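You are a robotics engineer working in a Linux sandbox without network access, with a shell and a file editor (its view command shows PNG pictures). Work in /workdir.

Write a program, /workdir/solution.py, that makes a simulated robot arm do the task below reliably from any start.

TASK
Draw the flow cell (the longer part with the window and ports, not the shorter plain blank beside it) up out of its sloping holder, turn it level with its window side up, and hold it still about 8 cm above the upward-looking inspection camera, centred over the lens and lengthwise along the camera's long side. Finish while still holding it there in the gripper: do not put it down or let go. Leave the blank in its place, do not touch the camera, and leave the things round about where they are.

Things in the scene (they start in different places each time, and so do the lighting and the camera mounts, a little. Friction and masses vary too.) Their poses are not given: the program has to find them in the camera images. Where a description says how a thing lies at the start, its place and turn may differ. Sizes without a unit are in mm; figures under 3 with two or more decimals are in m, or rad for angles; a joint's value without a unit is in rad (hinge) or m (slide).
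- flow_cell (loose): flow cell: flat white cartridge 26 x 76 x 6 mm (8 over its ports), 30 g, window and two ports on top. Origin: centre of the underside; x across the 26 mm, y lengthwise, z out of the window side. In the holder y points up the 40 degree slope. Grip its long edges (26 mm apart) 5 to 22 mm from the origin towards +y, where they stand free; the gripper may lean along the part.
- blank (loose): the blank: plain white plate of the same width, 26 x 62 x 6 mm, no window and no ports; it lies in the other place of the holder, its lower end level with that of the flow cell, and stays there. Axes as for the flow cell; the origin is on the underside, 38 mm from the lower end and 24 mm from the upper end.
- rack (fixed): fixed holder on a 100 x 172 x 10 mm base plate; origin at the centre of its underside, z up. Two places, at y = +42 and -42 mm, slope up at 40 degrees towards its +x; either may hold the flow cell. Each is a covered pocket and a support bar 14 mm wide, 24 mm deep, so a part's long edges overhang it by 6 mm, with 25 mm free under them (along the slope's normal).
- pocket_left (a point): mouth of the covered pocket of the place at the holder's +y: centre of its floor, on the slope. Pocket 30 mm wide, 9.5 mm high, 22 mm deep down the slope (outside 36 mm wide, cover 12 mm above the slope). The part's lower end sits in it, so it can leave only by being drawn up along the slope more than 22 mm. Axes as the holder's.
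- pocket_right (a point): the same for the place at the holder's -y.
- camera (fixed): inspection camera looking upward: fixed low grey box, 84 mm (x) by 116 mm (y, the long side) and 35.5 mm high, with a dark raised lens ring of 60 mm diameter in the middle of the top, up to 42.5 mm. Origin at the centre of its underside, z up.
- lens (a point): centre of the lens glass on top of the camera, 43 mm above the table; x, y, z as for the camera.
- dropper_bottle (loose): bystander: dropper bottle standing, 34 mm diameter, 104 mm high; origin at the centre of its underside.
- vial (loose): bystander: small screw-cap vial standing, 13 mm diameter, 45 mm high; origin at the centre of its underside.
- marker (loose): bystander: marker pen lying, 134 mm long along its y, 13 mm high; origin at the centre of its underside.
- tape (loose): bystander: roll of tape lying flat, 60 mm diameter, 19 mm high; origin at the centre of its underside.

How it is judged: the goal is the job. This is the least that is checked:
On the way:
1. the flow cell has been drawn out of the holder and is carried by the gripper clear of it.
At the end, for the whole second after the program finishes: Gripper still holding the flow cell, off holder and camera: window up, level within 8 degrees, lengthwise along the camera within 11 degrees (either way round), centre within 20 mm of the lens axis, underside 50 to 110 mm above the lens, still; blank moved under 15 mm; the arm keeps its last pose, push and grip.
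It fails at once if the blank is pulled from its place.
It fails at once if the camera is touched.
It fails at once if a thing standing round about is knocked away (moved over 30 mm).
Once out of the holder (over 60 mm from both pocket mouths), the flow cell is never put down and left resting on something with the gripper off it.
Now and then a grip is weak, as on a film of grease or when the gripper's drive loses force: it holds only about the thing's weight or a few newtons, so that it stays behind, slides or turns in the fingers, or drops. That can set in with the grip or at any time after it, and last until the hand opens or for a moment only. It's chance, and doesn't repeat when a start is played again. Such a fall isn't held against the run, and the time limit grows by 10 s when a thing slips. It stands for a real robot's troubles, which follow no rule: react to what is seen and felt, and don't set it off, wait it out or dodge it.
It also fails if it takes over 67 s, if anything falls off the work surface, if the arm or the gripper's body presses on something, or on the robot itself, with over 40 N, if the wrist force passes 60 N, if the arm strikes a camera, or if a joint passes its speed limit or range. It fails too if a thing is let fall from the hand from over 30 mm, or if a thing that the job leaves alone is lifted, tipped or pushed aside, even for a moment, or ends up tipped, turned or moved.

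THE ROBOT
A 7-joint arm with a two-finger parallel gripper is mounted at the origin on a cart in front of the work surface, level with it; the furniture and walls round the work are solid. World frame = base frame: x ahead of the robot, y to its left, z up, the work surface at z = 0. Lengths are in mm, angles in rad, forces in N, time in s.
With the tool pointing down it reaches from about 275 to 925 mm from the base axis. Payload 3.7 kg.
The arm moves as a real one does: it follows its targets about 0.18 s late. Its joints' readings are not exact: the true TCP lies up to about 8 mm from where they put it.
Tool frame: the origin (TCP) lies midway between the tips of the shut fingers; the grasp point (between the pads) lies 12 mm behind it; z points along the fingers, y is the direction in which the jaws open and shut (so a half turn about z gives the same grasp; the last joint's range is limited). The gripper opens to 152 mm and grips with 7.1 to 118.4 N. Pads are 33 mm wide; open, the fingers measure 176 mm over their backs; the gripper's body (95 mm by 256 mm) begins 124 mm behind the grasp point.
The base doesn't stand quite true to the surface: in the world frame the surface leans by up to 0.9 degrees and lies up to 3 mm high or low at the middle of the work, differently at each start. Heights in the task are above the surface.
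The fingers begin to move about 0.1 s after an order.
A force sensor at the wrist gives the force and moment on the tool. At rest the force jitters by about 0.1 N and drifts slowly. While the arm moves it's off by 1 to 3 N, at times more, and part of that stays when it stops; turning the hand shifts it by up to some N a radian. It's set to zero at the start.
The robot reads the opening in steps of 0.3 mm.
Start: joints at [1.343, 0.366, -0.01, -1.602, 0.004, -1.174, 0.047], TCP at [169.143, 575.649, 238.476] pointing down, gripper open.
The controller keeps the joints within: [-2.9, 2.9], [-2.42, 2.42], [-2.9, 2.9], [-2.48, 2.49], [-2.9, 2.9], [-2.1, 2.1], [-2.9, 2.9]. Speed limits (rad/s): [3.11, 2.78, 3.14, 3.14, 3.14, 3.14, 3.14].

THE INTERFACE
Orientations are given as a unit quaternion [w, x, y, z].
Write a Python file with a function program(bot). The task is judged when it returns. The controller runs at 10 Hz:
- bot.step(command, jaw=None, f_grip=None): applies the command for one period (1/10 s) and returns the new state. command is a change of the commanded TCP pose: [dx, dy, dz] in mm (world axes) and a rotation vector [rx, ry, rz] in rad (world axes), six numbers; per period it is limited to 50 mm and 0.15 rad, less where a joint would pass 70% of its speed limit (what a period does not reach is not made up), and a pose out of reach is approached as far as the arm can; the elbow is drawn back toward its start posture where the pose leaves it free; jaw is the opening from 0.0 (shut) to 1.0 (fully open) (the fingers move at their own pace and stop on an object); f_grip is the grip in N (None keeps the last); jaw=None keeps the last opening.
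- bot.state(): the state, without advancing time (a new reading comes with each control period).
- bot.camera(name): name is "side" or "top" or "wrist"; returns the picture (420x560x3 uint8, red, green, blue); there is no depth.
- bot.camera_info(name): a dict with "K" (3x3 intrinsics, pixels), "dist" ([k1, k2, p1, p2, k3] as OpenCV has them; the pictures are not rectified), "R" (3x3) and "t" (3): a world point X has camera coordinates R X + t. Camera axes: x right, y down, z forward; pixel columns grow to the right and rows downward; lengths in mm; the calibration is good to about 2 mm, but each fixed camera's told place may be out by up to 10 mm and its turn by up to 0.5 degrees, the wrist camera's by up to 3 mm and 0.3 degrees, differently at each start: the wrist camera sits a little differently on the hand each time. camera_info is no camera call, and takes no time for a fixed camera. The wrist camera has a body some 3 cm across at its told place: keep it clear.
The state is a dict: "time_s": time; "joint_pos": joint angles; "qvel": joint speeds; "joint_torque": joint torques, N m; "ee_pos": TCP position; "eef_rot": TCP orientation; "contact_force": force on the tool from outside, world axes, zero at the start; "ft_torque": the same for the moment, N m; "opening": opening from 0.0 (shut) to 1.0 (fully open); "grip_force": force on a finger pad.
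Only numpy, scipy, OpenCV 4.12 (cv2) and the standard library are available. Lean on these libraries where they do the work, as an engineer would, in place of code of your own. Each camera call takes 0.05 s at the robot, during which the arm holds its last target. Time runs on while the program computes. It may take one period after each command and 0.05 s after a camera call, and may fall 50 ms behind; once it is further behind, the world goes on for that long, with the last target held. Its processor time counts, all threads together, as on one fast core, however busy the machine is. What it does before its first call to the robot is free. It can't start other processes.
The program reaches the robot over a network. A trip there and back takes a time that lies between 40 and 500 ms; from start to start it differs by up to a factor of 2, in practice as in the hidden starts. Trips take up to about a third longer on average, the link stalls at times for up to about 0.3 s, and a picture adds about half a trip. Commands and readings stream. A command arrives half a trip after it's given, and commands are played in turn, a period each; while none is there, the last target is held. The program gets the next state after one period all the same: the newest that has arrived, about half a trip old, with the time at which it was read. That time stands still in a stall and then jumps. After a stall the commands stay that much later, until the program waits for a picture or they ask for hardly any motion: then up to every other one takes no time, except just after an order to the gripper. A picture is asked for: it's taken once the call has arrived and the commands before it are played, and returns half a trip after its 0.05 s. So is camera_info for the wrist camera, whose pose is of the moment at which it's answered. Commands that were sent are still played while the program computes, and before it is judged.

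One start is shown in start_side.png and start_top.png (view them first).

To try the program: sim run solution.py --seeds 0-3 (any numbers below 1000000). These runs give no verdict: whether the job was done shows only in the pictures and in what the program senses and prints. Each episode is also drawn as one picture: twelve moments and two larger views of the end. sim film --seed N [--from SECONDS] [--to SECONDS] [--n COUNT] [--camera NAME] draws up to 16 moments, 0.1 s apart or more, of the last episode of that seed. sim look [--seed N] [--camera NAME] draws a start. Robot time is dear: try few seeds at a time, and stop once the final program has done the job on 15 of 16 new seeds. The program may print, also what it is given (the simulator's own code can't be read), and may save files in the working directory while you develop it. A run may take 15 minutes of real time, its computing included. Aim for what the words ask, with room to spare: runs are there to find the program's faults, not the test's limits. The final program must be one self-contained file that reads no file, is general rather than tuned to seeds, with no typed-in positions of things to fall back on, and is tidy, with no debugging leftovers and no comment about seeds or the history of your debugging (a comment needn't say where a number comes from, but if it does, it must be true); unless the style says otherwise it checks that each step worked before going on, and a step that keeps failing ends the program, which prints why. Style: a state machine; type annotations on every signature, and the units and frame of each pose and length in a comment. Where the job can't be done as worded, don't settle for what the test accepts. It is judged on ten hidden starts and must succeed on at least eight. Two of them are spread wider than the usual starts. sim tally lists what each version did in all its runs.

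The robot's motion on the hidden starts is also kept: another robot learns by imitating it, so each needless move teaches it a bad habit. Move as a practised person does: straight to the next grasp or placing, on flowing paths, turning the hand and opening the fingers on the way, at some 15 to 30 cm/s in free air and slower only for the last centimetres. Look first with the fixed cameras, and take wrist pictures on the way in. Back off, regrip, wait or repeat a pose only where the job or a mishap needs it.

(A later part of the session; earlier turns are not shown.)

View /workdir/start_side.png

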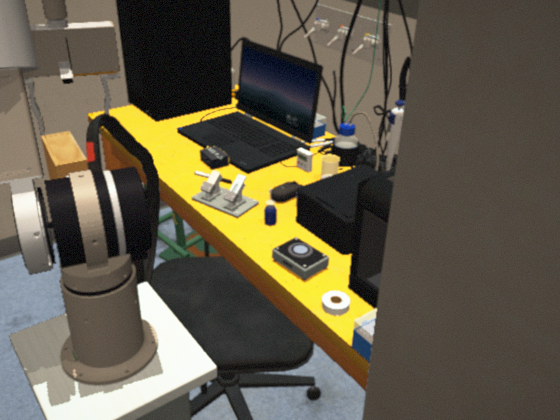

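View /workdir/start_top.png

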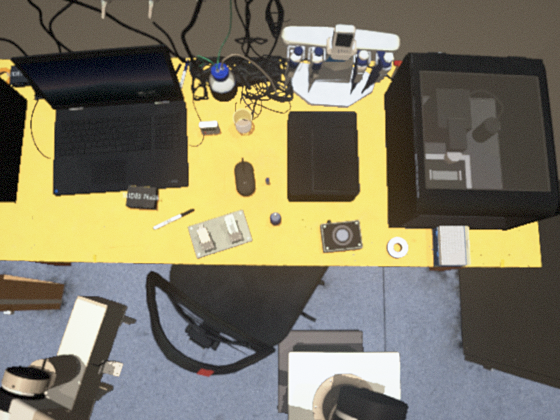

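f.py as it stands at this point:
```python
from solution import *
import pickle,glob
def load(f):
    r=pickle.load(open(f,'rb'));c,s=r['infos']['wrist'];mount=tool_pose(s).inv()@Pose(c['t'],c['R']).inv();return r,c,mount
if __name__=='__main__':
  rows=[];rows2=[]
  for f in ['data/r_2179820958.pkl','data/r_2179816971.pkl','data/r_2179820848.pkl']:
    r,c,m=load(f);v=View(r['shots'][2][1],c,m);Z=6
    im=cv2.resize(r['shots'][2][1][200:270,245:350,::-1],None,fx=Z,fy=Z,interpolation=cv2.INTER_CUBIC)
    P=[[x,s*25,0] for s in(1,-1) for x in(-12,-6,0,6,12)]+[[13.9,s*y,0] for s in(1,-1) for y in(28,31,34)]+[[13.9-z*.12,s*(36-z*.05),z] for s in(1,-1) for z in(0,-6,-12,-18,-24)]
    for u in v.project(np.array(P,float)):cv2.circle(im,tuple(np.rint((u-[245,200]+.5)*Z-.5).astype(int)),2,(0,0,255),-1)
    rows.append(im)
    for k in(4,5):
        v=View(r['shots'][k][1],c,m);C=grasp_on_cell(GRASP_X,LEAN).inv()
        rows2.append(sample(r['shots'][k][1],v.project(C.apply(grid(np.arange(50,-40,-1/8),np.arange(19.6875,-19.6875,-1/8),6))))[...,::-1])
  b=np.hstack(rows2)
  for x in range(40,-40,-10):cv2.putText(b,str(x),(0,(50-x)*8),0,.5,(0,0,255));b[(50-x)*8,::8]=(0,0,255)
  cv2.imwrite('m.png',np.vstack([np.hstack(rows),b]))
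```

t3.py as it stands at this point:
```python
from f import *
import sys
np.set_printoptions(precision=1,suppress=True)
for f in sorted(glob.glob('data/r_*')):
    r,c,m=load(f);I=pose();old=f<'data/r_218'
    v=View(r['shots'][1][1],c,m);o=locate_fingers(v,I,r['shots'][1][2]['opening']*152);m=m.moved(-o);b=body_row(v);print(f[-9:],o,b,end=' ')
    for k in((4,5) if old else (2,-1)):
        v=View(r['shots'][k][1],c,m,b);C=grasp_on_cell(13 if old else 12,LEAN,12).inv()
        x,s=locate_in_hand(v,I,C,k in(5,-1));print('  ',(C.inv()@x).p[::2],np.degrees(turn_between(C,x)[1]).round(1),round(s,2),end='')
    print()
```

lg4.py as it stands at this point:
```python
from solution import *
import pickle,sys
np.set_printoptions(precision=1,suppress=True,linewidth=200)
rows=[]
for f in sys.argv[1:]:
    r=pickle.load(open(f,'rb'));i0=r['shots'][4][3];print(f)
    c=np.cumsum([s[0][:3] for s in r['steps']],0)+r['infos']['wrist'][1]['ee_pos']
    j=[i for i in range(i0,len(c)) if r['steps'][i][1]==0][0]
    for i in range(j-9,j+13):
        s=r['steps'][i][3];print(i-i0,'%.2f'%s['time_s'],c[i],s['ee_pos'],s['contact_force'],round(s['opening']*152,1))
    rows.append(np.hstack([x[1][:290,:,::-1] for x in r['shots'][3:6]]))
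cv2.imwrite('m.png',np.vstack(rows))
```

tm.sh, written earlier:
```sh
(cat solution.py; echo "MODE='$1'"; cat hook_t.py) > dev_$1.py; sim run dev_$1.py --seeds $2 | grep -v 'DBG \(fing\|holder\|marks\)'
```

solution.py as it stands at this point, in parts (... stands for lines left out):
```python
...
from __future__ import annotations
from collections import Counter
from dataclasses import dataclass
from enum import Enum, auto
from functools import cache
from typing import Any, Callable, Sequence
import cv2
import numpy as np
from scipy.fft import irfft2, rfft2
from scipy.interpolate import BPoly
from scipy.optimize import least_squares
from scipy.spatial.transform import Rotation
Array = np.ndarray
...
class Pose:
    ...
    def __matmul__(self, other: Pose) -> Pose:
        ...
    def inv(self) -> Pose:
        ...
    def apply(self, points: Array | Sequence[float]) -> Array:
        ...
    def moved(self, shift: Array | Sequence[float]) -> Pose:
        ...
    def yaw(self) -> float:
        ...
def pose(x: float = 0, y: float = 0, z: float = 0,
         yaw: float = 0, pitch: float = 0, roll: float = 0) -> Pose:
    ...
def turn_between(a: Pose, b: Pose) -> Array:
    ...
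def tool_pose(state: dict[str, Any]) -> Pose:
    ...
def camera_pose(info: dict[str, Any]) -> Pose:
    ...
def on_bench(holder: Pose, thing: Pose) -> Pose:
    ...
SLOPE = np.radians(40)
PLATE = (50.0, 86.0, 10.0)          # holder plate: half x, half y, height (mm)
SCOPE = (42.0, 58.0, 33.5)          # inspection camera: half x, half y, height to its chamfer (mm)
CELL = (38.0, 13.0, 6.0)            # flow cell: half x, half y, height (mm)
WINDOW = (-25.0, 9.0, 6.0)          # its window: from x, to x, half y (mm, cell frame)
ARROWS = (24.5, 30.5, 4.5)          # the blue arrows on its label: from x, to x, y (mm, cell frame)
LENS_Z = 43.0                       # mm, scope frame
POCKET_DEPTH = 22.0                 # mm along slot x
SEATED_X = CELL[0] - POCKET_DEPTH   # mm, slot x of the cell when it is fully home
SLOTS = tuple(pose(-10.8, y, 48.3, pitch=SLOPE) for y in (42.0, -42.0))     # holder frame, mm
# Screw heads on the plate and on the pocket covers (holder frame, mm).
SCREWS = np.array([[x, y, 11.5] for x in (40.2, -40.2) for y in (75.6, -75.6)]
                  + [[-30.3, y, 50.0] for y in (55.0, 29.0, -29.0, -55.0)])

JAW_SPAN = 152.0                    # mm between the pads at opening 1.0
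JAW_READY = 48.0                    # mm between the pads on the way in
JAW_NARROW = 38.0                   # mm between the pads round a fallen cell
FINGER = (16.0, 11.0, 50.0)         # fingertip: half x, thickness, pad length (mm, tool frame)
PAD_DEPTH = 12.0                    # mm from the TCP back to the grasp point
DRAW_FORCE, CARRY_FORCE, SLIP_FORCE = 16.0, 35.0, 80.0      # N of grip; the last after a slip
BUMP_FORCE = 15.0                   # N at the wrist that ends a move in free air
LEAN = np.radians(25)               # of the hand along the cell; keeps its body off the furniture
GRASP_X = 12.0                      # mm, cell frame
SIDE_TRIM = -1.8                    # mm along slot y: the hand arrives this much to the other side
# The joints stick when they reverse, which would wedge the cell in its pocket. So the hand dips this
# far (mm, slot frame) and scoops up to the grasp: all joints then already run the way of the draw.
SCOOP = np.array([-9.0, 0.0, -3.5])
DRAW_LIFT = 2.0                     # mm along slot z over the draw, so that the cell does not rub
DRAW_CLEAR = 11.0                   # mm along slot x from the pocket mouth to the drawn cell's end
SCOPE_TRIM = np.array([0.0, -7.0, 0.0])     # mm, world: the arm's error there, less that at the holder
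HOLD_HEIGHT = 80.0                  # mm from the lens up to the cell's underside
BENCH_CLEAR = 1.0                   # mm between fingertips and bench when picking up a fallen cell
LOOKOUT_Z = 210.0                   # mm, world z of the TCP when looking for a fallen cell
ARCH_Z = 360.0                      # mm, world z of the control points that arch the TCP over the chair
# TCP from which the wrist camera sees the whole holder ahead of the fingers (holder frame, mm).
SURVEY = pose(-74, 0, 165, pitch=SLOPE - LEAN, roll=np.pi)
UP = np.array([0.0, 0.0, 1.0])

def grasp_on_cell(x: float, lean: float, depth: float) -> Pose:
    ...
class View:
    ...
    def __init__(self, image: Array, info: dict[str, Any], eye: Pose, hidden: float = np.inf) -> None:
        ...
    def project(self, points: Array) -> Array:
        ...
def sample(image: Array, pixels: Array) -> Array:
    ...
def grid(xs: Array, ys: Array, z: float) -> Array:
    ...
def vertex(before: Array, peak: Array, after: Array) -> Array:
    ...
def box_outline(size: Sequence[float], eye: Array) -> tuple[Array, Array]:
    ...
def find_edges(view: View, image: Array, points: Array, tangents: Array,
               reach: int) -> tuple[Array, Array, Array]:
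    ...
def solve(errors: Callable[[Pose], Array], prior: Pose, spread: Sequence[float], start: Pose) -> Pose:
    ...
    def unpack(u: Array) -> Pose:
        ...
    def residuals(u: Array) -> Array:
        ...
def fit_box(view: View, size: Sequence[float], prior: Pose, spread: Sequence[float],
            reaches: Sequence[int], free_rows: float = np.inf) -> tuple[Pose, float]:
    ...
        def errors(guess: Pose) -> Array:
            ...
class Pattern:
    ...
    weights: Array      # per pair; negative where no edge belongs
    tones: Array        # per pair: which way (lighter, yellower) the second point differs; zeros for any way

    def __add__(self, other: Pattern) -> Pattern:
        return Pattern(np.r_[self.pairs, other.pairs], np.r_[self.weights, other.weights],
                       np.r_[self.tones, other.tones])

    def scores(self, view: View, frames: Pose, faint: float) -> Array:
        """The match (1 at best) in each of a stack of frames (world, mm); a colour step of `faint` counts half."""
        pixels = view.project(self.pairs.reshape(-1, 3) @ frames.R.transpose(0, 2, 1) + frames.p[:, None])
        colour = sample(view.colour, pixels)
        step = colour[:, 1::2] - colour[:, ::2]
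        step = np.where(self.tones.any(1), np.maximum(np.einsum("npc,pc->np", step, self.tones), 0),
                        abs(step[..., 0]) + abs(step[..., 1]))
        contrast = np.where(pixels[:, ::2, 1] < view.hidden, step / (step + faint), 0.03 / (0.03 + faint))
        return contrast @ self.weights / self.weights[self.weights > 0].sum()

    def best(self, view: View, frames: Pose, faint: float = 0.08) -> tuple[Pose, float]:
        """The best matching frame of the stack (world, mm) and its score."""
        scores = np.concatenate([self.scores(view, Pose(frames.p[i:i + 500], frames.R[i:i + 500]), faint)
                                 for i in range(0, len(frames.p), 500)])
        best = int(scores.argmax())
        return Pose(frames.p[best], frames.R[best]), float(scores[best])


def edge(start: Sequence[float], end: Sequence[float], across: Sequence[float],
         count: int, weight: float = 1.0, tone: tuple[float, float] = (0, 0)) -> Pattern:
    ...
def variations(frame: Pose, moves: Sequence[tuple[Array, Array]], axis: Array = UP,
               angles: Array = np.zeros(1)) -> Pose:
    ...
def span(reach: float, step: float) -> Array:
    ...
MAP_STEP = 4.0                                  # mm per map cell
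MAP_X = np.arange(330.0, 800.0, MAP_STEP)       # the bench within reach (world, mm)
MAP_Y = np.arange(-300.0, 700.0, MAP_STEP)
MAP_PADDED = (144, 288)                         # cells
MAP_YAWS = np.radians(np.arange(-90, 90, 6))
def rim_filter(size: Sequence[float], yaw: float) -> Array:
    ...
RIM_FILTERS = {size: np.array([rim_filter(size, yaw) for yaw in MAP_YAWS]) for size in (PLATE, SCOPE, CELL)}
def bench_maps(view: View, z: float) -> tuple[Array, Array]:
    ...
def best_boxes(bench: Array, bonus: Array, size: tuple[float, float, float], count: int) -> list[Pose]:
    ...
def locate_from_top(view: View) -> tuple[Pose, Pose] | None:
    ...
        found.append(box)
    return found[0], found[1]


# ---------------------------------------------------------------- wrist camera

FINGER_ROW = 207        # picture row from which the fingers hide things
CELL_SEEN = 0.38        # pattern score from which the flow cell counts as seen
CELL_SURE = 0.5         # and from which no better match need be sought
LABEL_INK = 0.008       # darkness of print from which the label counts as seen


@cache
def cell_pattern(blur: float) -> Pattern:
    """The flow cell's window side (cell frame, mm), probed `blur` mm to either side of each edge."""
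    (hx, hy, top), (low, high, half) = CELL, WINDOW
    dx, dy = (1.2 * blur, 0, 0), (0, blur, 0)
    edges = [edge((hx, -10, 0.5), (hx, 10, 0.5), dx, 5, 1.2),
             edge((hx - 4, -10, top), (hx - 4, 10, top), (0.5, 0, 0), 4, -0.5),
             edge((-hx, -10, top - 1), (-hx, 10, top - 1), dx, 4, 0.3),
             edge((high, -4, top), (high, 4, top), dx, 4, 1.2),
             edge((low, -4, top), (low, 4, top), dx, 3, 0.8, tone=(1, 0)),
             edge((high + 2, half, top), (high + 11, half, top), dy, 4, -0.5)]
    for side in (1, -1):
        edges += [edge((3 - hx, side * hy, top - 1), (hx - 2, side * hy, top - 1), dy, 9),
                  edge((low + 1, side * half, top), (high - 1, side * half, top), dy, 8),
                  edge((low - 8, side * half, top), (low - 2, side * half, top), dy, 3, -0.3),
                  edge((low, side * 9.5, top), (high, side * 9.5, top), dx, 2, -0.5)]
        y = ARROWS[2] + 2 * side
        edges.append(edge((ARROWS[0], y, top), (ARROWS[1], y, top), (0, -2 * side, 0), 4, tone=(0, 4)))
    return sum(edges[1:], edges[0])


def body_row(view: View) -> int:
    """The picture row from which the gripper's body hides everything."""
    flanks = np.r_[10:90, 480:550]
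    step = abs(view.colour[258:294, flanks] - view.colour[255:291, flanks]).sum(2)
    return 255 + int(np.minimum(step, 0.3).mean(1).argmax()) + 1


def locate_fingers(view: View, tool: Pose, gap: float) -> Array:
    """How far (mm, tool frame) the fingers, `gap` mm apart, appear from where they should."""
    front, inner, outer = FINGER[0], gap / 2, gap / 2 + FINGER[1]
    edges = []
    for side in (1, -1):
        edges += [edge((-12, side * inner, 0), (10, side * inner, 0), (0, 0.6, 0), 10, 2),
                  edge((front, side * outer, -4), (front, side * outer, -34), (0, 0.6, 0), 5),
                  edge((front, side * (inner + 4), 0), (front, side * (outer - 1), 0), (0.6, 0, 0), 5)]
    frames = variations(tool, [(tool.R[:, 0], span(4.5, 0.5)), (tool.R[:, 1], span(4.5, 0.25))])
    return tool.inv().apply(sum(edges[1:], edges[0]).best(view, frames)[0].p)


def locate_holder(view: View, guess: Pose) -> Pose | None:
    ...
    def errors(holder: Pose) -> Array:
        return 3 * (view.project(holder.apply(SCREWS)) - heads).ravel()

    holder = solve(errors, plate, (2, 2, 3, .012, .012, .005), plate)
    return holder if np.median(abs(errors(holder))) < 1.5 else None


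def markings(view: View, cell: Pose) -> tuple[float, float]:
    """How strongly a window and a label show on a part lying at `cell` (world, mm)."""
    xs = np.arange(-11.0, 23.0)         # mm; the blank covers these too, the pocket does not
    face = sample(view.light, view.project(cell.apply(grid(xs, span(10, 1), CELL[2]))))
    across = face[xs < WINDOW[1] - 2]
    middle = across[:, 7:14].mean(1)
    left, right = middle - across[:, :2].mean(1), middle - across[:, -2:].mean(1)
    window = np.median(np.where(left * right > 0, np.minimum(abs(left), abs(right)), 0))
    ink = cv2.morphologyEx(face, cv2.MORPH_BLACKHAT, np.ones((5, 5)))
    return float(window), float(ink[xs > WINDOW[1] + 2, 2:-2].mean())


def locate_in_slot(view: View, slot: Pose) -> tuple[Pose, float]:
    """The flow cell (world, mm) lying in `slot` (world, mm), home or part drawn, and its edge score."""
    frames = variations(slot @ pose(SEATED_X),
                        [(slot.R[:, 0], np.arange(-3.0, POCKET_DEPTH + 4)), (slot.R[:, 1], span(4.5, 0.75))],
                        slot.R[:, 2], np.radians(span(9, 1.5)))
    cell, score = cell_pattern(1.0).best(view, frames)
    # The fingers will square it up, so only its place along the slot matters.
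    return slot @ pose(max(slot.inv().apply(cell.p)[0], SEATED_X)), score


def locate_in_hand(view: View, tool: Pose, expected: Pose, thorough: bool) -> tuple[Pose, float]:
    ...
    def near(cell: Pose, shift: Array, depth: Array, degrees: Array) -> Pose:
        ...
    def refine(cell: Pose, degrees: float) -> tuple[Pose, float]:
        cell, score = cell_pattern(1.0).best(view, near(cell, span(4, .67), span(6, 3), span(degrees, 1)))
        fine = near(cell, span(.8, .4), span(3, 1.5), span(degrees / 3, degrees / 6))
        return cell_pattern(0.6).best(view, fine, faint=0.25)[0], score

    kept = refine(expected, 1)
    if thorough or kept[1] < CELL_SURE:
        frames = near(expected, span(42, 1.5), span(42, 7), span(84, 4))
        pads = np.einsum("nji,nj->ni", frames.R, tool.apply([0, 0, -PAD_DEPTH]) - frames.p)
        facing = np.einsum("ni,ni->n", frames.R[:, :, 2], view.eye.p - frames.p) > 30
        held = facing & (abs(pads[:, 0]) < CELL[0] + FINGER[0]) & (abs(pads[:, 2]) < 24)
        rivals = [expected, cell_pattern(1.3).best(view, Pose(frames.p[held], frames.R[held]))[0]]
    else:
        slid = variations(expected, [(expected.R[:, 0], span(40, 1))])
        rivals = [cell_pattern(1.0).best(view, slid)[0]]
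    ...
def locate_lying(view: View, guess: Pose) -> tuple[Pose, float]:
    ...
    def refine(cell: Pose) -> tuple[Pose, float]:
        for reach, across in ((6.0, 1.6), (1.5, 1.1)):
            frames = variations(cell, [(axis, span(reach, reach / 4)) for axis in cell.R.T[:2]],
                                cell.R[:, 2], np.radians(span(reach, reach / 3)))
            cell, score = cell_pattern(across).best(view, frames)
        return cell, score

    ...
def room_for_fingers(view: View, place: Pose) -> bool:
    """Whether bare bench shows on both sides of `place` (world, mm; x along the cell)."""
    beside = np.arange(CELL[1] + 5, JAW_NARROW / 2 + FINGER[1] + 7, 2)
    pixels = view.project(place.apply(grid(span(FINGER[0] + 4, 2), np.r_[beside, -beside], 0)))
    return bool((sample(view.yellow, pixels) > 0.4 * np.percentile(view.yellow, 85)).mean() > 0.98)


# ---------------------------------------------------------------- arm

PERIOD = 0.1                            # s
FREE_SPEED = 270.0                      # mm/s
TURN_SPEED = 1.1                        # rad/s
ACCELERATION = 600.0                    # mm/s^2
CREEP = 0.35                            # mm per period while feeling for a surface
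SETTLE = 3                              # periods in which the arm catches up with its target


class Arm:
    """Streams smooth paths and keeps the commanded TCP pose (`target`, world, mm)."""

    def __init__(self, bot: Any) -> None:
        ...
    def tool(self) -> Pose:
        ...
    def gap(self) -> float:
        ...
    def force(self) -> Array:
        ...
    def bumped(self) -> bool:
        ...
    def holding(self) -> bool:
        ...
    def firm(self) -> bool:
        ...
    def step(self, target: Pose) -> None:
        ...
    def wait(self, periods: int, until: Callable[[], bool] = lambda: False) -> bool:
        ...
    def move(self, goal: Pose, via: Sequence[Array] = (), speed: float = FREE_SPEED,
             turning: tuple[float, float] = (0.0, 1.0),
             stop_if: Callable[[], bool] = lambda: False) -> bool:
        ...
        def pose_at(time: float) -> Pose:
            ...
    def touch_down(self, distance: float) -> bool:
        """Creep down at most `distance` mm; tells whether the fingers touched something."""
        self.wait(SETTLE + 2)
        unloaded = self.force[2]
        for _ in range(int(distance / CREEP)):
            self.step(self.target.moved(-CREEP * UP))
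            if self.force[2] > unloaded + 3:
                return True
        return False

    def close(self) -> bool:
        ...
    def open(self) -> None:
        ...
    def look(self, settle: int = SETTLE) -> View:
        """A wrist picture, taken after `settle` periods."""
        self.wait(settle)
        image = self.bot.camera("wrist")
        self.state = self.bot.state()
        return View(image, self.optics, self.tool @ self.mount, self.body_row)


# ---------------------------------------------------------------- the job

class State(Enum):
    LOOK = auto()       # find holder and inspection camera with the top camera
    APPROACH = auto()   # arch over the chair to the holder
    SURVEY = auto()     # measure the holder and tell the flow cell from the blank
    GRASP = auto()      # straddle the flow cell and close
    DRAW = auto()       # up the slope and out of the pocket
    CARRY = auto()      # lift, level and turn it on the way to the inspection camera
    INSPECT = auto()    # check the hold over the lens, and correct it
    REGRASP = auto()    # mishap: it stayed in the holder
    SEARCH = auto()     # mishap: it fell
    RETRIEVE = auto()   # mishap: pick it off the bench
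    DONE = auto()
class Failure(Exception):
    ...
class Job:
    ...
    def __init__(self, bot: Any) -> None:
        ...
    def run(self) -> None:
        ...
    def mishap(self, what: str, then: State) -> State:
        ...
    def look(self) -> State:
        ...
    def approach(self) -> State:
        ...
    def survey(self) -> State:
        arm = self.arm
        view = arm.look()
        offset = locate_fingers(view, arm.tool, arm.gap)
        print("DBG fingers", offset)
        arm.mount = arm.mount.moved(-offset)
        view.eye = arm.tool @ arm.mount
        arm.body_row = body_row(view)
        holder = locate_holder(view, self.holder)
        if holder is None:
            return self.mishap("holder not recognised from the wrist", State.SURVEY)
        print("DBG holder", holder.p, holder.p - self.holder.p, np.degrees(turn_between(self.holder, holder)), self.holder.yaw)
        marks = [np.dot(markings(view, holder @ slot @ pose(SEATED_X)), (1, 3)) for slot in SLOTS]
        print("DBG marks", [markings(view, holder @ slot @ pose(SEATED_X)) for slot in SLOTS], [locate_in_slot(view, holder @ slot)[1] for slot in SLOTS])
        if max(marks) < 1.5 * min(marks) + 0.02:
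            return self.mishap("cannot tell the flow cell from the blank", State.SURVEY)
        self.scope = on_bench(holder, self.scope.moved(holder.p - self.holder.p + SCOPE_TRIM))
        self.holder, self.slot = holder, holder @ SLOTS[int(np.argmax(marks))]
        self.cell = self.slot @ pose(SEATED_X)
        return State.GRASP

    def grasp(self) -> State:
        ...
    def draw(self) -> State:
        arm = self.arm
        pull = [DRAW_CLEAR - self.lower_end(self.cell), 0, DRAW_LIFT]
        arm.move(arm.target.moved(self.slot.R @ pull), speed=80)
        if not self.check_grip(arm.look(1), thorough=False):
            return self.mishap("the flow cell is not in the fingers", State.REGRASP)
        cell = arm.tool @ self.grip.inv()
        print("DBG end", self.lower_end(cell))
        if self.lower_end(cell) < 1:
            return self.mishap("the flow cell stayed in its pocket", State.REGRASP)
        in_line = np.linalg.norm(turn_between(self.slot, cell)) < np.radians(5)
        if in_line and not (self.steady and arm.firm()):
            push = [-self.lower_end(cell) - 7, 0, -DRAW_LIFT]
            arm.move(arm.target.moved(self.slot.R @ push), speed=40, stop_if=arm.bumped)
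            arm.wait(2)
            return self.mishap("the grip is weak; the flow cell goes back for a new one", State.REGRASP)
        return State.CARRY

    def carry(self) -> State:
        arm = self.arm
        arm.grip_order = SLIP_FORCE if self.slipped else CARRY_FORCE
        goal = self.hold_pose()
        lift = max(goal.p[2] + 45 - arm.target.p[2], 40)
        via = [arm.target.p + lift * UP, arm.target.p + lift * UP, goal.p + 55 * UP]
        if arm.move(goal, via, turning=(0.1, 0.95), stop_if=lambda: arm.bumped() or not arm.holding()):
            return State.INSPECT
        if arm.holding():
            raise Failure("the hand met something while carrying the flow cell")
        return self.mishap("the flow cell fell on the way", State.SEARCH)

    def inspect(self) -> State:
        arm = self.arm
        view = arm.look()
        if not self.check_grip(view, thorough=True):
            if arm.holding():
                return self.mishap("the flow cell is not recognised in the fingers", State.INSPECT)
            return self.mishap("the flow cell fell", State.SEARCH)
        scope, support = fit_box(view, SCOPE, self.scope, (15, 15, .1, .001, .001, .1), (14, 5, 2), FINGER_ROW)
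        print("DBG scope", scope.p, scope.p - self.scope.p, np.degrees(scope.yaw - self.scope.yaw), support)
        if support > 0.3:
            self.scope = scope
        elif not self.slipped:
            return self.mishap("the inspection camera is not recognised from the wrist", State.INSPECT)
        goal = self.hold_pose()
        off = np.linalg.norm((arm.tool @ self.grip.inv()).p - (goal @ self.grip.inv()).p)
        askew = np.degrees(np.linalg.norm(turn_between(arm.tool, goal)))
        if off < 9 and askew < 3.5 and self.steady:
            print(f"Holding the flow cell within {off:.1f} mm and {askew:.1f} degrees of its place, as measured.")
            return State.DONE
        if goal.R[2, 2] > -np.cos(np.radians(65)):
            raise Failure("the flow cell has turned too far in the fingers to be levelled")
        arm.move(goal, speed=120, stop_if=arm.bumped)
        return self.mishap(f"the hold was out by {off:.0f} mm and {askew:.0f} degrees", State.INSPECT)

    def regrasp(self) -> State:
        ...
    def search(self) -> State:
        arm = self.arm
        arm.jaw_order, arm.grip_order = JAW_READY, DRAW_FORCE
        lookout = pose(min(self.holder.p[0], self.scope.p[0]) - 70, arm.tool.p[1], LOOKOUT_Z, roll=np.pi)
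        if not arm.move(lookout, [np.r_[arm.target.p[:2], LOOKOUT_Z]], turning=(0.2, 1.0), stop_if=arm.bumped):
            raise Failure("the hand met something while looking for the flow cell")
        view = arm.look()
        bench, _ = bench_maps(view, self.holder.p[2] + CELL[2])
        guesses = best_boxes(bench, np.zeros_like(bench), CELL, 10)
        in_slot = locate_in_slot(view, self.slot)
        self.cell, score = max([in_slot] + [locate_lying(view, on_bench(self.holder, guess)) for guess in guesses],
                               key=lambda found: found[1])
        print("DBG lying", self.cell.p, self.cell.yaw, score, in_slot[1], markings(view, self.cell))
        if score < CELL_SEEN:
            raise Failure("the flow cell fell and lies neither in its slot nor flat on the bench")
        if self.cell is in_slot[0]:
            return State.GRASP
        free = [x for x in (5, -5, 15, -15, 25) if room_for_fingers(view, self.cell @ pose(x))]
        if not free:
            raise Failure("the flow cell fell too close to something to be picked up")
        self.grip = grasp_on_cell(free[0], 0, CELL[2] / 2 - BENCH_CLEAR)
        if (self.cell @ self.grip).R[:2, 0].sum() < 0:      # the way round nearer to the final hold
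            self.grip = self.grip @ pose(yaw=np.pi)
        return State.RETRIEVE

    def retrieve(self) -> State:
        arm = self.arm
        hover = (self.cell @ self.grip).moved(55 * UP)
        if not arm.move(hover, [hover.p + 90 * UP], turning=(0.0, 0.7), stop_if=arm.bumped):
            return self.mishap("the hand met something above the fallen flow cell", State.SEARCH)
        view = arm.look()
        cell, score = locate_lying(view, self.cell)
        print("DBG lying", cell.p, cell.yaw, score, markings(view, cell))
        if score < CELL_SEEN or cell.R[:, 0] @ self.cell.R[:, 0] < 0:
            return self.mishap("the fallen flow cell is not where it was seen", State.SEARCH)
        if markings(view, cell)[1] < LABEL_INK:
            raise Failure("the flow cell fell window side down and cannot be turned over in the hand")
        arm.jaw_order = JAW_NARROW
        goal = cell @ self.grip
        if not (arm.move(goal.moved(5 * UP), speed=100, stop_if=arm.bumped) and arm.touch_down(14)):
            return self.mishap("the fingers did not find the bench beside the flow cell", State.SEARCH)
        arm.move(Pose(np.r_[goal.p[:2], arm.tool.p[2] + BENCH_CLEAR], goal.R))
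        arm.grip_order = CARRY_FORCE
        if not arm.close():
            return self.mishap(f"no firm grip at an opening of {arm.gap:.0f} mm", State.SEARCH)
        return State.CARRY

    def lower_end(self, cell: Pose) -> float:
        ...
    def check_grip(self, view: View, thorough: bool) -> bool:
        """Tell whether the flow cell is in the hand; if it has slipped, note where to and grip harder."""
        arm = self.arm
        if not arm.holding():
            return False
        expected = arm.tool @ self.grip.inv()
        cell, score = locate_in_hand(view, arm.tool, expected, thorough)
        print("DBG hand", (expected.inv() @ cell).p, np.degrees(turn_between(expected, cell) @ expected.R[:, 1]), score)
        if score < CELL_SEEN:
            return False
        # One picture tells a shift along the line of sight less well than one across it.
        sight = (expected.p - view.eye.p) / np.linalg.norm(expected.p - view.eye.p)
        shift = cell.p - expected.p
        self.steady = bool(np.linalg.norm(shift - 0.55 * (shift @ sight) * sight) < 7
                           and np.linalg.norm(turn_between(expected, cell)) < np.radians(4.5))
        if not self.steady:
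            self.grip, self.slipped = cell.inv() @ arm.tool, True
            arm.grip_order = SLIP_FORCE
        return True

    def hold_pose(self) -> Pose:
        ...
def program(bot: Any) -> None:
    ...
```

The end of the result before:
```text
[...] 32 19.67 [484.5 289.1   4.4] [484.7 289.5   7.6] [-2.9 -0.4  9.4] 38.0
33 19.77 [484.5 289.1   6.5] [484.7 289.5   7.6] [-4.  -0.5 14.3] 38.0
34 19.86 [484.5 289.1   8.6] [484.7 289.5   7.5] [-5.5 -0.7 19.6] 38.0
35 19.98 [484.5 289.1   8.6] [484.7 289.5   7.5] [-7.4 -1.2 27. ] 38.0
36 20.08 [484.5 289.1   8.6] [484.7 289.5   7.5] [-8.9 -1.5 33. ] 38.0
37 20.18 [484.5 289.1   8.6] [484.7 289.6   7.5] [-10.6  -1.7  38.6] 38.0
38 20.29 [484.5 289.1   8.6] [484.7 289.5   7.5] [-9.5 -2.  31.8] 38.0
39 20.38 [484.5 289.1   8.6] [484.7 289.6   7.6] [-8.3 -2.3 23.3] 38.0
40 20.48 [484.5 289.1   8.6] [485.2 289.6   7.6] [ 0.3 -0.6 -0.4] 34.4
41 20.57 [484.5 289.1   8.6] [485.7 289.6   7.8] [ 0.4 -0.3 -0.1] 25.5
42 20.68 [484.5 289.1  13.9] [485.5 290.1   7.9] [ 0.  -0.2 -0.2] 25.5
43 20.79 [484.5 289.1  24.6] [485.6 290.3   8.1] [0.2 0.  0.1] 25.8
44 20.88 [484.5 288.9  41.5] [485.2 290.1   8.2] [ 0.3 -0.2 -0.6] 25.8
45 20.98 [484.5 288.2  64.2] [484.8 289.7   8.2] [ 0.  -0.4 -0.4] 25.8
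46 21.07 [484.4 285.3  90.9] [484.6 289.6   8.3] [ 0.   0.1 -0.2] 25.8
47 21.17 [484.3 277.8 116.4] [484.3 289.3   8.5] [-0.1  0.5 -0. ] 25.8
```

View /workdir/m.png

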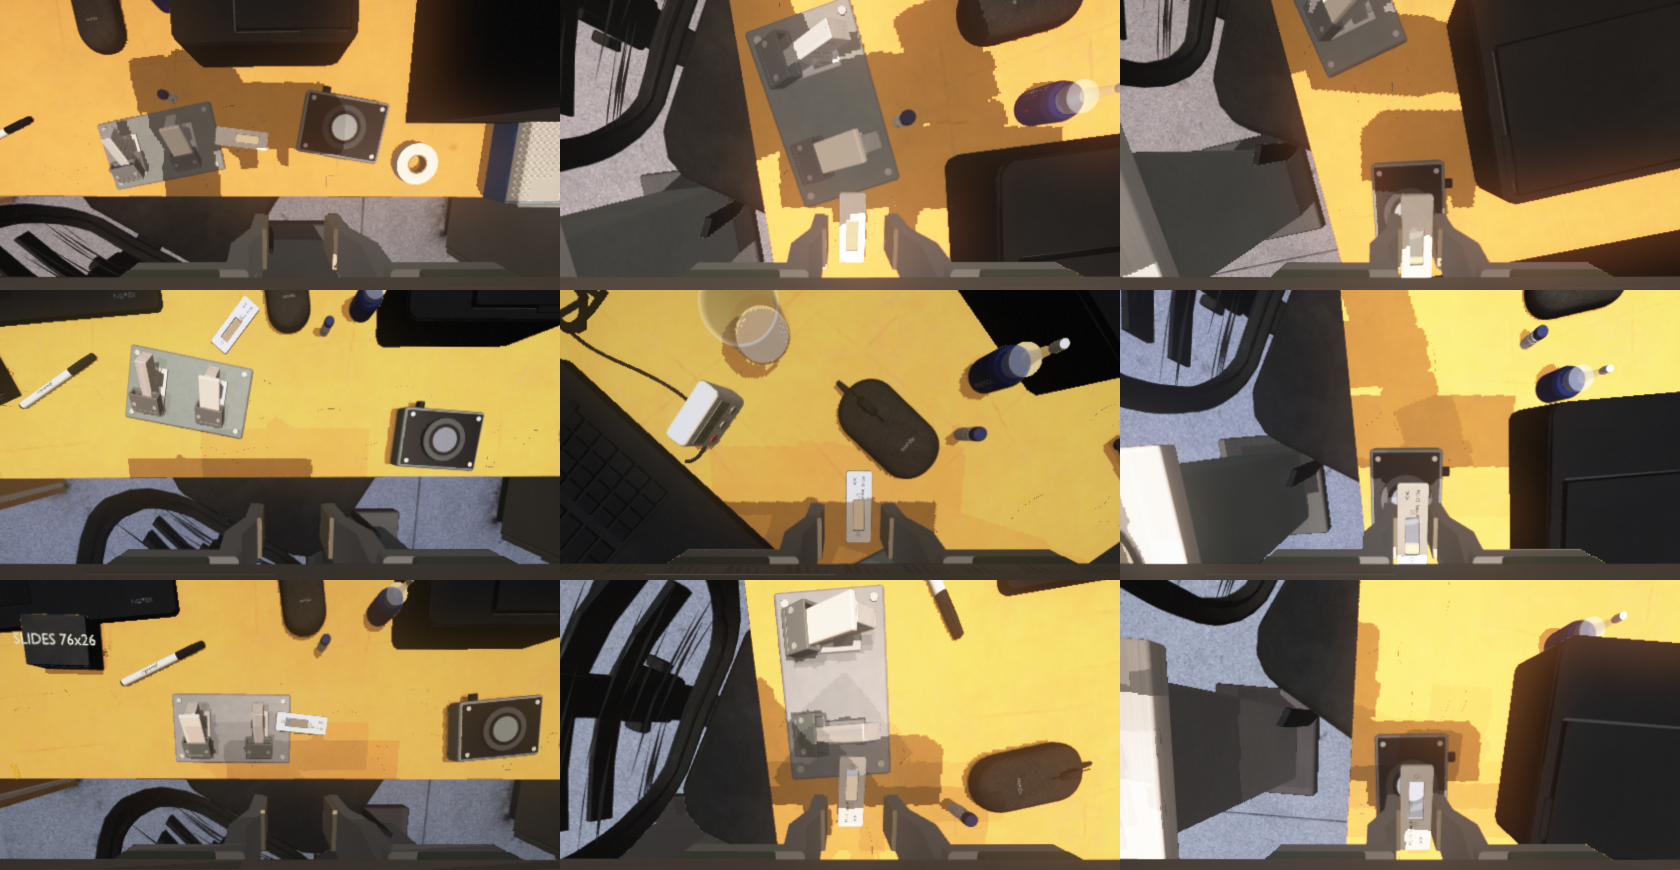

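```bash
cd /workdir; python3 - <<'E'
s=open('solution.py').read()
def rep(a,b):
    global s
    assert s.count(a)>=1,a
    s=s.replace(a,b)
def between(a,b,new):
    global s
    i=s.index(a);j=s.index(b,i);s=s[:i]+new+s[j:]
rep("(40.2, -40.2) for y in (75.6, -75.6)","(40.1, -40.1) for y in (75.2, -75.2)")
rep("[0.0, -7.0, 0.0]","[0.0, -6.0, 0.0]")
between("@cache\ndef cell_pattern","    for side in (1, -1):",'''@cache
def cell_pattern(blur: float, ahead: bool) -> Pattern:
    """The flow cell's window side (cell frame, mm), probed `blur` mm to either side of each edge.

    It is seen from its +x end if `ahead`, else from its -x end.
    """
    (hx, hy, top), (low, high, half) = CELL, WINDOW
    way = 1 if ahead else -1
    end, near, far = (hx, high, low) if ahead else (-hx, low, high)
    dx, dy = (1.2 * blur * way, 0, 0), (0, blur, 0)
    edges = [edge((end, -10, 0.5), (end, 10, 0.5), dx, 5, 1.2),
             edge((-end, -10, top - 1), (-end, 10, top - 1), dx, 4, 0.3),
             edge((near, -4, top), (near, 4, top), dx, 4, 1.2),
             edge((far, -4, top), (far, 4, top), dx, 3, 0.8, tone=(1, 0)),
             edge((hx - 4, -10, top), (hx - 4, 10, top), (0.5, 0, 0), 4, -0.5),
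             edge((high + 2, half, top), (high + 11, half, top), dy, 4, -0.5)]
''')
rep("def body_row(",'''def match_cell(view: View, frames: Pose, blur: float, faint: float = FAINT) -> tuple[Pose, float]:
    """The frame of a stack (world, mm) in which the flow cell shows best, and its score."""
    middle = len(frames.p) // 2
    ahead = bool((view.eye.p - frames.p[middle]) @ frames.R[middle, :, 0] > 0)
    return cell_pattern(blur, ahead).best(view, frames, faint)


def body_row(''')
rep("faint: float = 0.08)","faint: float)")
rep(".best(view, frames)[0].p)",".best(view, frames, FAINT)[0].p)")
rep("CELL_SEEN = 0.38 ","FAINT = 0.08            # colour step of an edge that is just seen\nCELL_SEEN = 0.38 ")
rep("cell_pattern(1.0).best(view, frames)","match_cell(view, frames, 1.0)")
rep("cell_pattern(1.0).best(view, near(cell, span(4, .67), span(6, 3), span(degrees, 1)))","match_cell(view, near(cell, span(4, 2 / 3), span(6, 3), span(degrees, 1)), 1.0)")
rep("cell_pattern(0.6).best(view, fine, faint=0.25)","match_cell(view, fine, 0.6, faint=3 * FAINT)")
rep("cell_pattern(1.3).best(view, Pose(frames.p[held], frames.R[held]))[0]]","pattern.best(view, Pose(frames.p[held], frames.R[held]), FAINT)[0]]")
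rep("        rivals = [expected, pattern","        pattern = cell_pattern(1.3, bool(expected.inv().apply(view.eye.p)[0] > 0))\n        rivals = [expected, pattern")
rep("cell_pattern(1.0).best(view, slid)","match_cell(view, slid, 1.0)")
rep("cell_pattern(across).best(view, frames)","match_cell(view, frames, blur)");rep("for reach, across in","for reach, blur in")
between("def markings","def locate_in_slot",'''def label_ink(view: View, cell: Pose) -> float:
    """How much dark print shows where the label of a flow cell at `cell` (world, mm) would be."""
    face = sample(view.light, view.project(cell.apply(grid(np.arange(8.0, 23.0), span(10, 1), CELL[2]))))
    return float(cv2.morphologyEx(face, cv2.MORPH_BLACKHAT, np.ones((5, 5)))[3:, 2:-2].mean())


def likeness(view: View, slot: Pose) -> float:
    """How much the part that is home in `slot` (world, mm) looks like the flow cell."""
    home = slot @ pose(SEATED_X)
    _, score = match_cell(view, variations(home, [(axis, span(2, 0.5)) for axis in slot.R.T[:2]]), 1.1)
    return score + 0.05 * min(label_ink(view, home) / LABEL_INK, 2)


''')
between("        marks = [","        self.scope = on_bench",'''        marks = [likeness(view, holder @ slot) for slot in SLOTS]
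        print("DBG marks", marks)
        if max(marks) < max(CELL_SEEN, min(marks) + 0.1):
            return self.mishap("cannot tell the flow cell from the blank", State.SURVEY)
''')
rep("markings(view, self.cell))","label_ink(view, self.cell))");rep("markings(view, cell)[1]","label_ink(view, cell)");rep("markings(view, cell))","label_ink(view, cell))")
between("        if not self.check_grip(arm.look(1)","        return State.CARRY",'''        seen = self.check_grip(arm.look(1), thorough=False)
        if not arm.holding():
            return self.mishap("the flow cell slid out of the fingers", State.REGRASP)
        cell = arm.tool @ self.grip.inv()
        print("DBG end", self.lower_end(cell))
        if self.lower_end(cell) < 1:
            return self.mishap("the flow cell stayed in its pocket", State.REGRASP)
        in_line = np.linalg.norm(turn_between(self.slot, cell)) < np.radians(5)
        if in_line and not (seen and self.steady and arm.firm()):
            push = [-self.lower_end(cell) - 7, 0, -DRAW_LIFT]
            arm.move(arm.target.moved(self.slot.R @ push), speed=40, stop_if=arm.bumped)
            arm.wait(2)
            return self.mishap("the grip is unsure, so the flow cell goes back for a new one", State.REGRASP)
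''')
rep('''            if arm.holding():
                return self.mishap("the flow cell is not rec''','''            if arm.firm():
                return self.mishap("the flow cell is not rec''')
rep('''        arm.jaw_order, arm.grip_order = JAW_READY, DRAW_FORCE
        lookout = pose(min(self.holder.p[0], self.scope.p[0]) - 70, arm.tool.p[1], LOOKOUT_Z, roll=np.pi)
''','''        if arm.gap > 2 * CELL[1] + 3 or arm.gap < 2 * CELL[1] - 3:
            arm.jaw_order = JAW_READY
        lookout = pose(min(self.holder.p[0], self.scope.p[0]) - 75, arm.tool.p[1], LOOKOUT_Z,
                       pitch=np.radians(8), roll=np.pi)
'''.replace("arm.gap > 2 * CELL[1] + 3 or arm.gap < 2 * CELL[1] - 3","not arm.holding()"))
rep('''        if score < CELL_SEEN:
            raise Failure("the flow cell fell and lies neither in its slot nor flat on the bench")
''','''        if score < CELL_FOUND:
            raise Failure("the flow cell fell and is seen neither in its slot nor flat on the bench")
        arm.jaw_order, arm.grip_order = JAW_READY, DRAW_FORCE
''')
rep("CELL_SURE = 0.5         # and from which","CELL_FOUND = 0.44       # the same when it is sought all over the bench\nCELL_SURE = 0.5         # pattern score from which")
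between("        self.grip = grasp_on_cell(free[0]","        return State.RETRIEVE",'''        # Of the two ways round, take the one nearer to the final hold.
        way = 0.0 if self.cell.R[:2, 0].sum() > 0 else np.pi
        corner = pose(z=BENCH_CLEAR, pitch=-BENCH_LEAN, roll=np.pi)
        self.grip = pose(free[0], yaw=way) @ pose(FINGER[0] / 2) @ corner @ pose(-FINGER[0])
''')
rep("room_for_fingers(view, self.cell @ pose(x))","room_for_fingers(view, self.cell @ pose(x))")
rep("grid(span(FINGER[0] + 4, 2)","grid(span(FINGER[0] + 2, 2)")
rep("BENCH_CLEAR = 1.0 ","BENCH_LEAN = np.radians(15)         # of the hand when picking up a fallen cell\nBENCH_CLEAR = 0.8 ")
rep("hover = (self.cell @ self.grip).moved(55 * UP)","hover = self.cell @ self.grip @ pose(z=-55)")
between("        if not (arm.move(goal.moved(5 * UP)","        arm.grip_order = CARRY_FORCE",'''        if not (arm.move(goal.moved(5 * UP), speed=100, stop_if=arm.bumped) and arm.touch_down(10)):
            return self.mishap("the fingers did not find the bench beside the flow cell", State.SEARCH)
        arm.step(goal.moved((arm.tool.p[2] + BENCH_CLEAR - goal.p[2]) * UP))
''')
rep("CREEP = 0.35 ","CREEP = 0.13 ");rep("unloaded + 3:","unloaded + 2.5:")
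rep('''        self.state = self.bot.state()
        return View''','''        self.state = self.bot.state()
        astray = (np.linalg.norm(self.tool.p - self.target.p) > 7
                  or np.linalg.norm(turn_between(self.tool, self.target)) > 0.03)
        if astray and settle >= SETTLE and np.linalg.norm(self.force) < 6:
            self.target = self.tool     # the controller has cut a command short
        return View''')
open('solution.py','w').write(s)
E
cat > t6.py <<'E'
from f import *
import time
np.set_printoptions(precision=2,suppress=True,linewidth=200);g=np.random.default_rng(0)
qs=[]
for f in sorted(glob.glob('data/r_*'))[3:]:
    r,c,m=load(f);I=pose();k=1;qs+=[s[3]['joint_pos'] for s in r['steps']]
    top=r['infos']['top'][0];h,sc=locate_from_top(View(r['shots'][0][1],top,camera_pose(top)))
    t=time.time();v=View(r['shots'][k][1],c,m);o=locate_fingers(v,I,r['shots'][k][2]['opening']*152);m=m.moved(-o)
    v.eye=tool_pose(r['shots'][k][2])@m;H=locate_holder(v,h);L=np.array([likeness(v,H@s) for s in SLOTS]);t=time.time()-t
    E=[]
    for i in range(20):
        a=g.uniform(0,6.3);G=locate_holder(v,pose(H.p[0]+27*np.cos(a),H.p[1]+27*np.sin(a),0,H.yaw+g.uniform(-.05,.05)))
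        E.append(np.nan if G is None else np.linalg.norm((G@SLOTS[0]).p-(H@SLOTS[0]).p))
    print(f[-9:],o,L,round(t,2),'fail',np.isnan(E).sum(),'max',np.nanmax(E).round(2),'lag',(tool_pose(r['shots'][k][2]).p-(h@SURVEY).p))
print(np.min(qs,0),np.max(qs,0))
E
python3 t6.py; python3 t3.py | head -12
```

```text
14462.pkl [ 1.   -0.25  0.  ] [0.24 0.69] 0.06 fail 0 max 0.0 lag [0.59 0.17 2.03]
18504.pkl [-0.5  1.   0. ] [0.7  0.28] 0.05 fail 0 max 0.0 lag [0.32 0.59 1.55]
19369.pkl [2.5  0.75 0.  ] [0.65 0.28] 0.06 fail 0 max 0.0 lag [-0.    0.75  0.92]
19439.pkl [0. 0. 0.] [0.28 0.73] 0.06 fail 0 max 0.0 lag [-0.19  1.05  1.6 ]
76086.pkl [ 1.   -0.75  0.  ] [0.28 0.72] 0.06 fail 0 max 0.01 lag [0.53 0.49 1.64]
28499.pkl [-1. -2.  0.] [0.69 0.3 ] 0.06 fail 0 max 0.0 lag [0.81 0.45 2.05]
33568.pkl [-1.   -0.75  0.  ] [0.65 0.29] 0.06 fail 0 max 0.0 lag [0.26 0.64 1.42]
33849.pkl [-1.5   1.25  0.  ] [0.69 0.26] 0.1 fail 0 max 0.01 lag [0.15 0.64 1.29]
34102.pkl [0.5 1.5 0. ] [0.69 0.32] 0.09 fail 0 max 0.0 lag [-0.33  1.17  1.18]
24325.pkl [ 2.  -0.5  0. ] [0.63 0.28] 0.06 fail 0 max 0.0 lag [0.45 0.61 1.6 ]
85090.pkl [0.5 2.  0. ] [0.28 0.71] 0.05 fail 0 max 0.0 lag [-0.1   1.05  1.46]
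22893.pkl [-1.   0.5  0. ] [0.6  0.33] 0.06 fail 0 max 0.0 lag [0.54 0.41 1.49]
62409.pkl [-1.   0.5  0. ] [0.57 0.33] 0.06 fail 0 max 0.0 lag [0.63 0.52 1.82]
50894.pkl [-0.5  -2.75  0.  ] [0.71 0.28] 0.05 fail 0 max 0.0 lag [0.25 0.64 1.19]
11694.pkl [-2.   -0.25  0.  ] [0.28 0.71] 0.06 fail 0 max 0.0 lag [0.37 0.51 1.27]
[ 0.1  -0.05 -0.37 -2.21 -0.67 -1.27 -1.55] [ 1.36  0.77  0.22 -1.44  0.18 -0.31  1.45]
16971.pkl [-1.  -2.2  0. ] 275    [-2.  -0.2] -1.2 0.53   [2.3 4. ] 0.3 0.57
20848.pkl [-1.5  0.5  0. ] 277    [-3.2 -5.2] -0.7 0.65   [-2.2 -4.1] -0.8 0.72
20958.pkl [-1.5  0.8  0. ] 277    [0. 0.] 1.0 0.66   [0. 0.] 1.0 0.77
14462.pkl [ 1.  -0.2  0. ] 266    [0.5 3.6] 1.3 0.63   [-0.5  2.4] 0.8 0.55
18504.pkl [-0.5  1.   0. ] 275    [3.  3.6] 4.0 0.73   [-1.2  1.1] -0.2 0.69
19369.pkl [2.5 0.8 0. ] 264    [ 1.  -0.9] -0.2 0.6   [4.  2.5] 0.7 0.63
19439.pkl [0. 0. 0.] 272    [-0.5 -3.6] -0.3 0.66   [5.  1.6] 0.8 0.6
76086.pkl [ 1.  -0.8  0. ] 272    [3.8 0.7] 0.3 0.61   [ 3.  -0.6] -0.8 0.6
28499.pkl [-1. -2.  0.] 274    [7.3 3.6] 0.3 0.68   [ 3.3 -2.9] 0.3 0.58
33568.pkl [-1.  -0.8  0. ] 275    [-0. -2.] -0.8 0.69   [6.6 4.2] 0.7 0.73
33849.pkl [-1.5  1.2  0. ] 276    [6.  2.7] -0.2 0.63   [6.5 2.3] -0.2 0.63
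34102.pkl [0.5 1.5 0. ] 274    [7.3 3.6] 0.3 0.64   [5.  1.6] -1.0 0.7
```

```bash
cd /workdir; python3 - <<'E'
s=open('solution.py').read()
def rep(a,b):
    global s
    assert s.count(a)>=1,a
    s=s.replace(a,b)
rep("< np.radians(4.5))","< np.radians(4.5 if thorough else 7))")
rep("cell)) < np.radians(5)","cell)) < np.radians(7)")
rep("(5, -5, 15, -15, 25)","(0, -10, 10, -20, 20)")
rep("pose(FINGER[0] / 2) @ corner","pose(FINGER[0]) @ corner")
rep("span(FINGER[0] + 2, 2)","span(FINGER[0] + 4, 2)")
open('solution.py','w').write(s)
E
sh tm.sh drop3 16 | tee l3.txt; sh tm.sh drop12 17-18 | tee -a l3.txt; python3 lg4.py $(grep -o 'data/r_.*pkl' l3.txt) | awk 'NR%2'
```

View /workdir/m.png

```text
seed 16: ran (6.14 s, 0.07 s of it while the program computed)
  peaks (forces smoothed over 0.04 s; joint_speed as a share of its limit): {'wrist_N': 1.7, 'joint_speed': 0.22}
  printed:
    data/r_2198978884.pkl
    Traceback (most recent call last):
      File "/workdir/dev_drop3.py", line 919, in program
        try: _inner(B())
             ~~~~~~^^^^^
      File "/workdir/dev_drop3.py", line 887, in program
        Job(bot).run()
        ~~~~~~~~~~~~^^
      File "/workdir/dev_drop3.py", line 678, in run
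        state = getattr(self, state.name.lower())()
      File "/workdir/dev_drop3.py", line 714, in survey
        marks = [likeness(view, holder @ slot) for slot in SLOTS]
                 ~~~~~~~~^^^^^^^^^^^^^^^^^^^^^
      File "/workdir/dev_drop3.py", line 445, in likeness
        return score + 0.05 * min(label_ink(view, home) / LABEL_INK, 2)
                                  ~~~~~~~~~~~~~~~~~~~~~~^~~~~~~~~~~
    ZeroDivisionError: float division by zero
seed 16 drawn, picture: /workdir/pics/film_24_16.png
1 run
seed 17: ran (6.12 s, 0.16 s of it while the program computed)
  peaks (forces smoothed over 0.04 s; joint_speed as a share of its limit): {'wrist_N': 1.65, 'joint_speed': 0.18}
  printed:
    data/r_2199209108.pkl
    Traceback (most recent call last):
      File "/workdir/dev_drop12.py", line 919, in program
        try: _inner(B())
             ~~~~~~^^^^^
      File "/workdir/dev_drop12.py", line 887, in program
        Job(bot).run()
        ~~~~~~~~~~~~^^
      File "/workdir/dev_drop12.py", line 678, in run
        state = getattr(self, state.name.lower())()
      File "/workdir/dev_drop12.py", line 714, in survey
        marks = [likeness(view, holder @ slot) for slot in SLOTS]
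                 ~~~~~~~~^^^^^^^^^^^^^^^^^^^^^
      File "/workdir/dev_drop12.py", line 445, in likeness
        return score + 0.05 * min(label_ink(view, home) / LABEL_INK, 2)
                                  ~~~~~~~~~~~~~~~~~~~~~~^~~~~~~~~~~
    ZeroDivisionError: float division by zero
seed 18: ran (6.54 s, 0.26 s of it while the program computed)
  peaks (forces smoothed over 0.04 s; joint_speed as a share of its limit): {'wrist_N': 1.55, 'joint_speed': 0.21}
  printed:
    data/r_2199208785.pkl
    Traceback (most recent call last):
      File "/workdir/dev_drop12.py", line 919, in program
        try: _inner(B())
             ~~~~~~^^^^^
      File "/workdir/dev_drop12.py", line 887, in program
        Job(bot).run()
        ~~~~~~~~~~~~^^
      File "/workdir/dev_drop12.py", line 678, in run
        state = getattr(self, state.name.lower())()
      File "/workdir/dev_drop12.py", line 714, in survey
        marks = [likeness(view, holder @ slot) for slot in SLOTS]
                 ~~~~~~~~^^^^^^^^^^^^^^^^^^^^^
      File "/workdir/dev_drop12.py", line 445, in likeness
        return score + 0.05 * min(label_ink(view, home) / LABEL_INK, 2)
                                  ~~~~~~~~~~~~~~~~~~~~~~^~~~~~~~~~~
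    ZeroDivisionError: float division by zero
seed 17 drawn, picture: /workdir/pics/film_26_17.png
seed 18 drawn, picture: /workdir/pics/film_26_18.png
2 run
Traceback (most recent call last):
  File "/workdir/lg4.py", line 6, in <module>
    r=pickle.load(open(f,'rb'));i0=r['shots'][4][3];print(f)
                                   ~~~~~~~~~~^^^
IndexError: list index out of range
```

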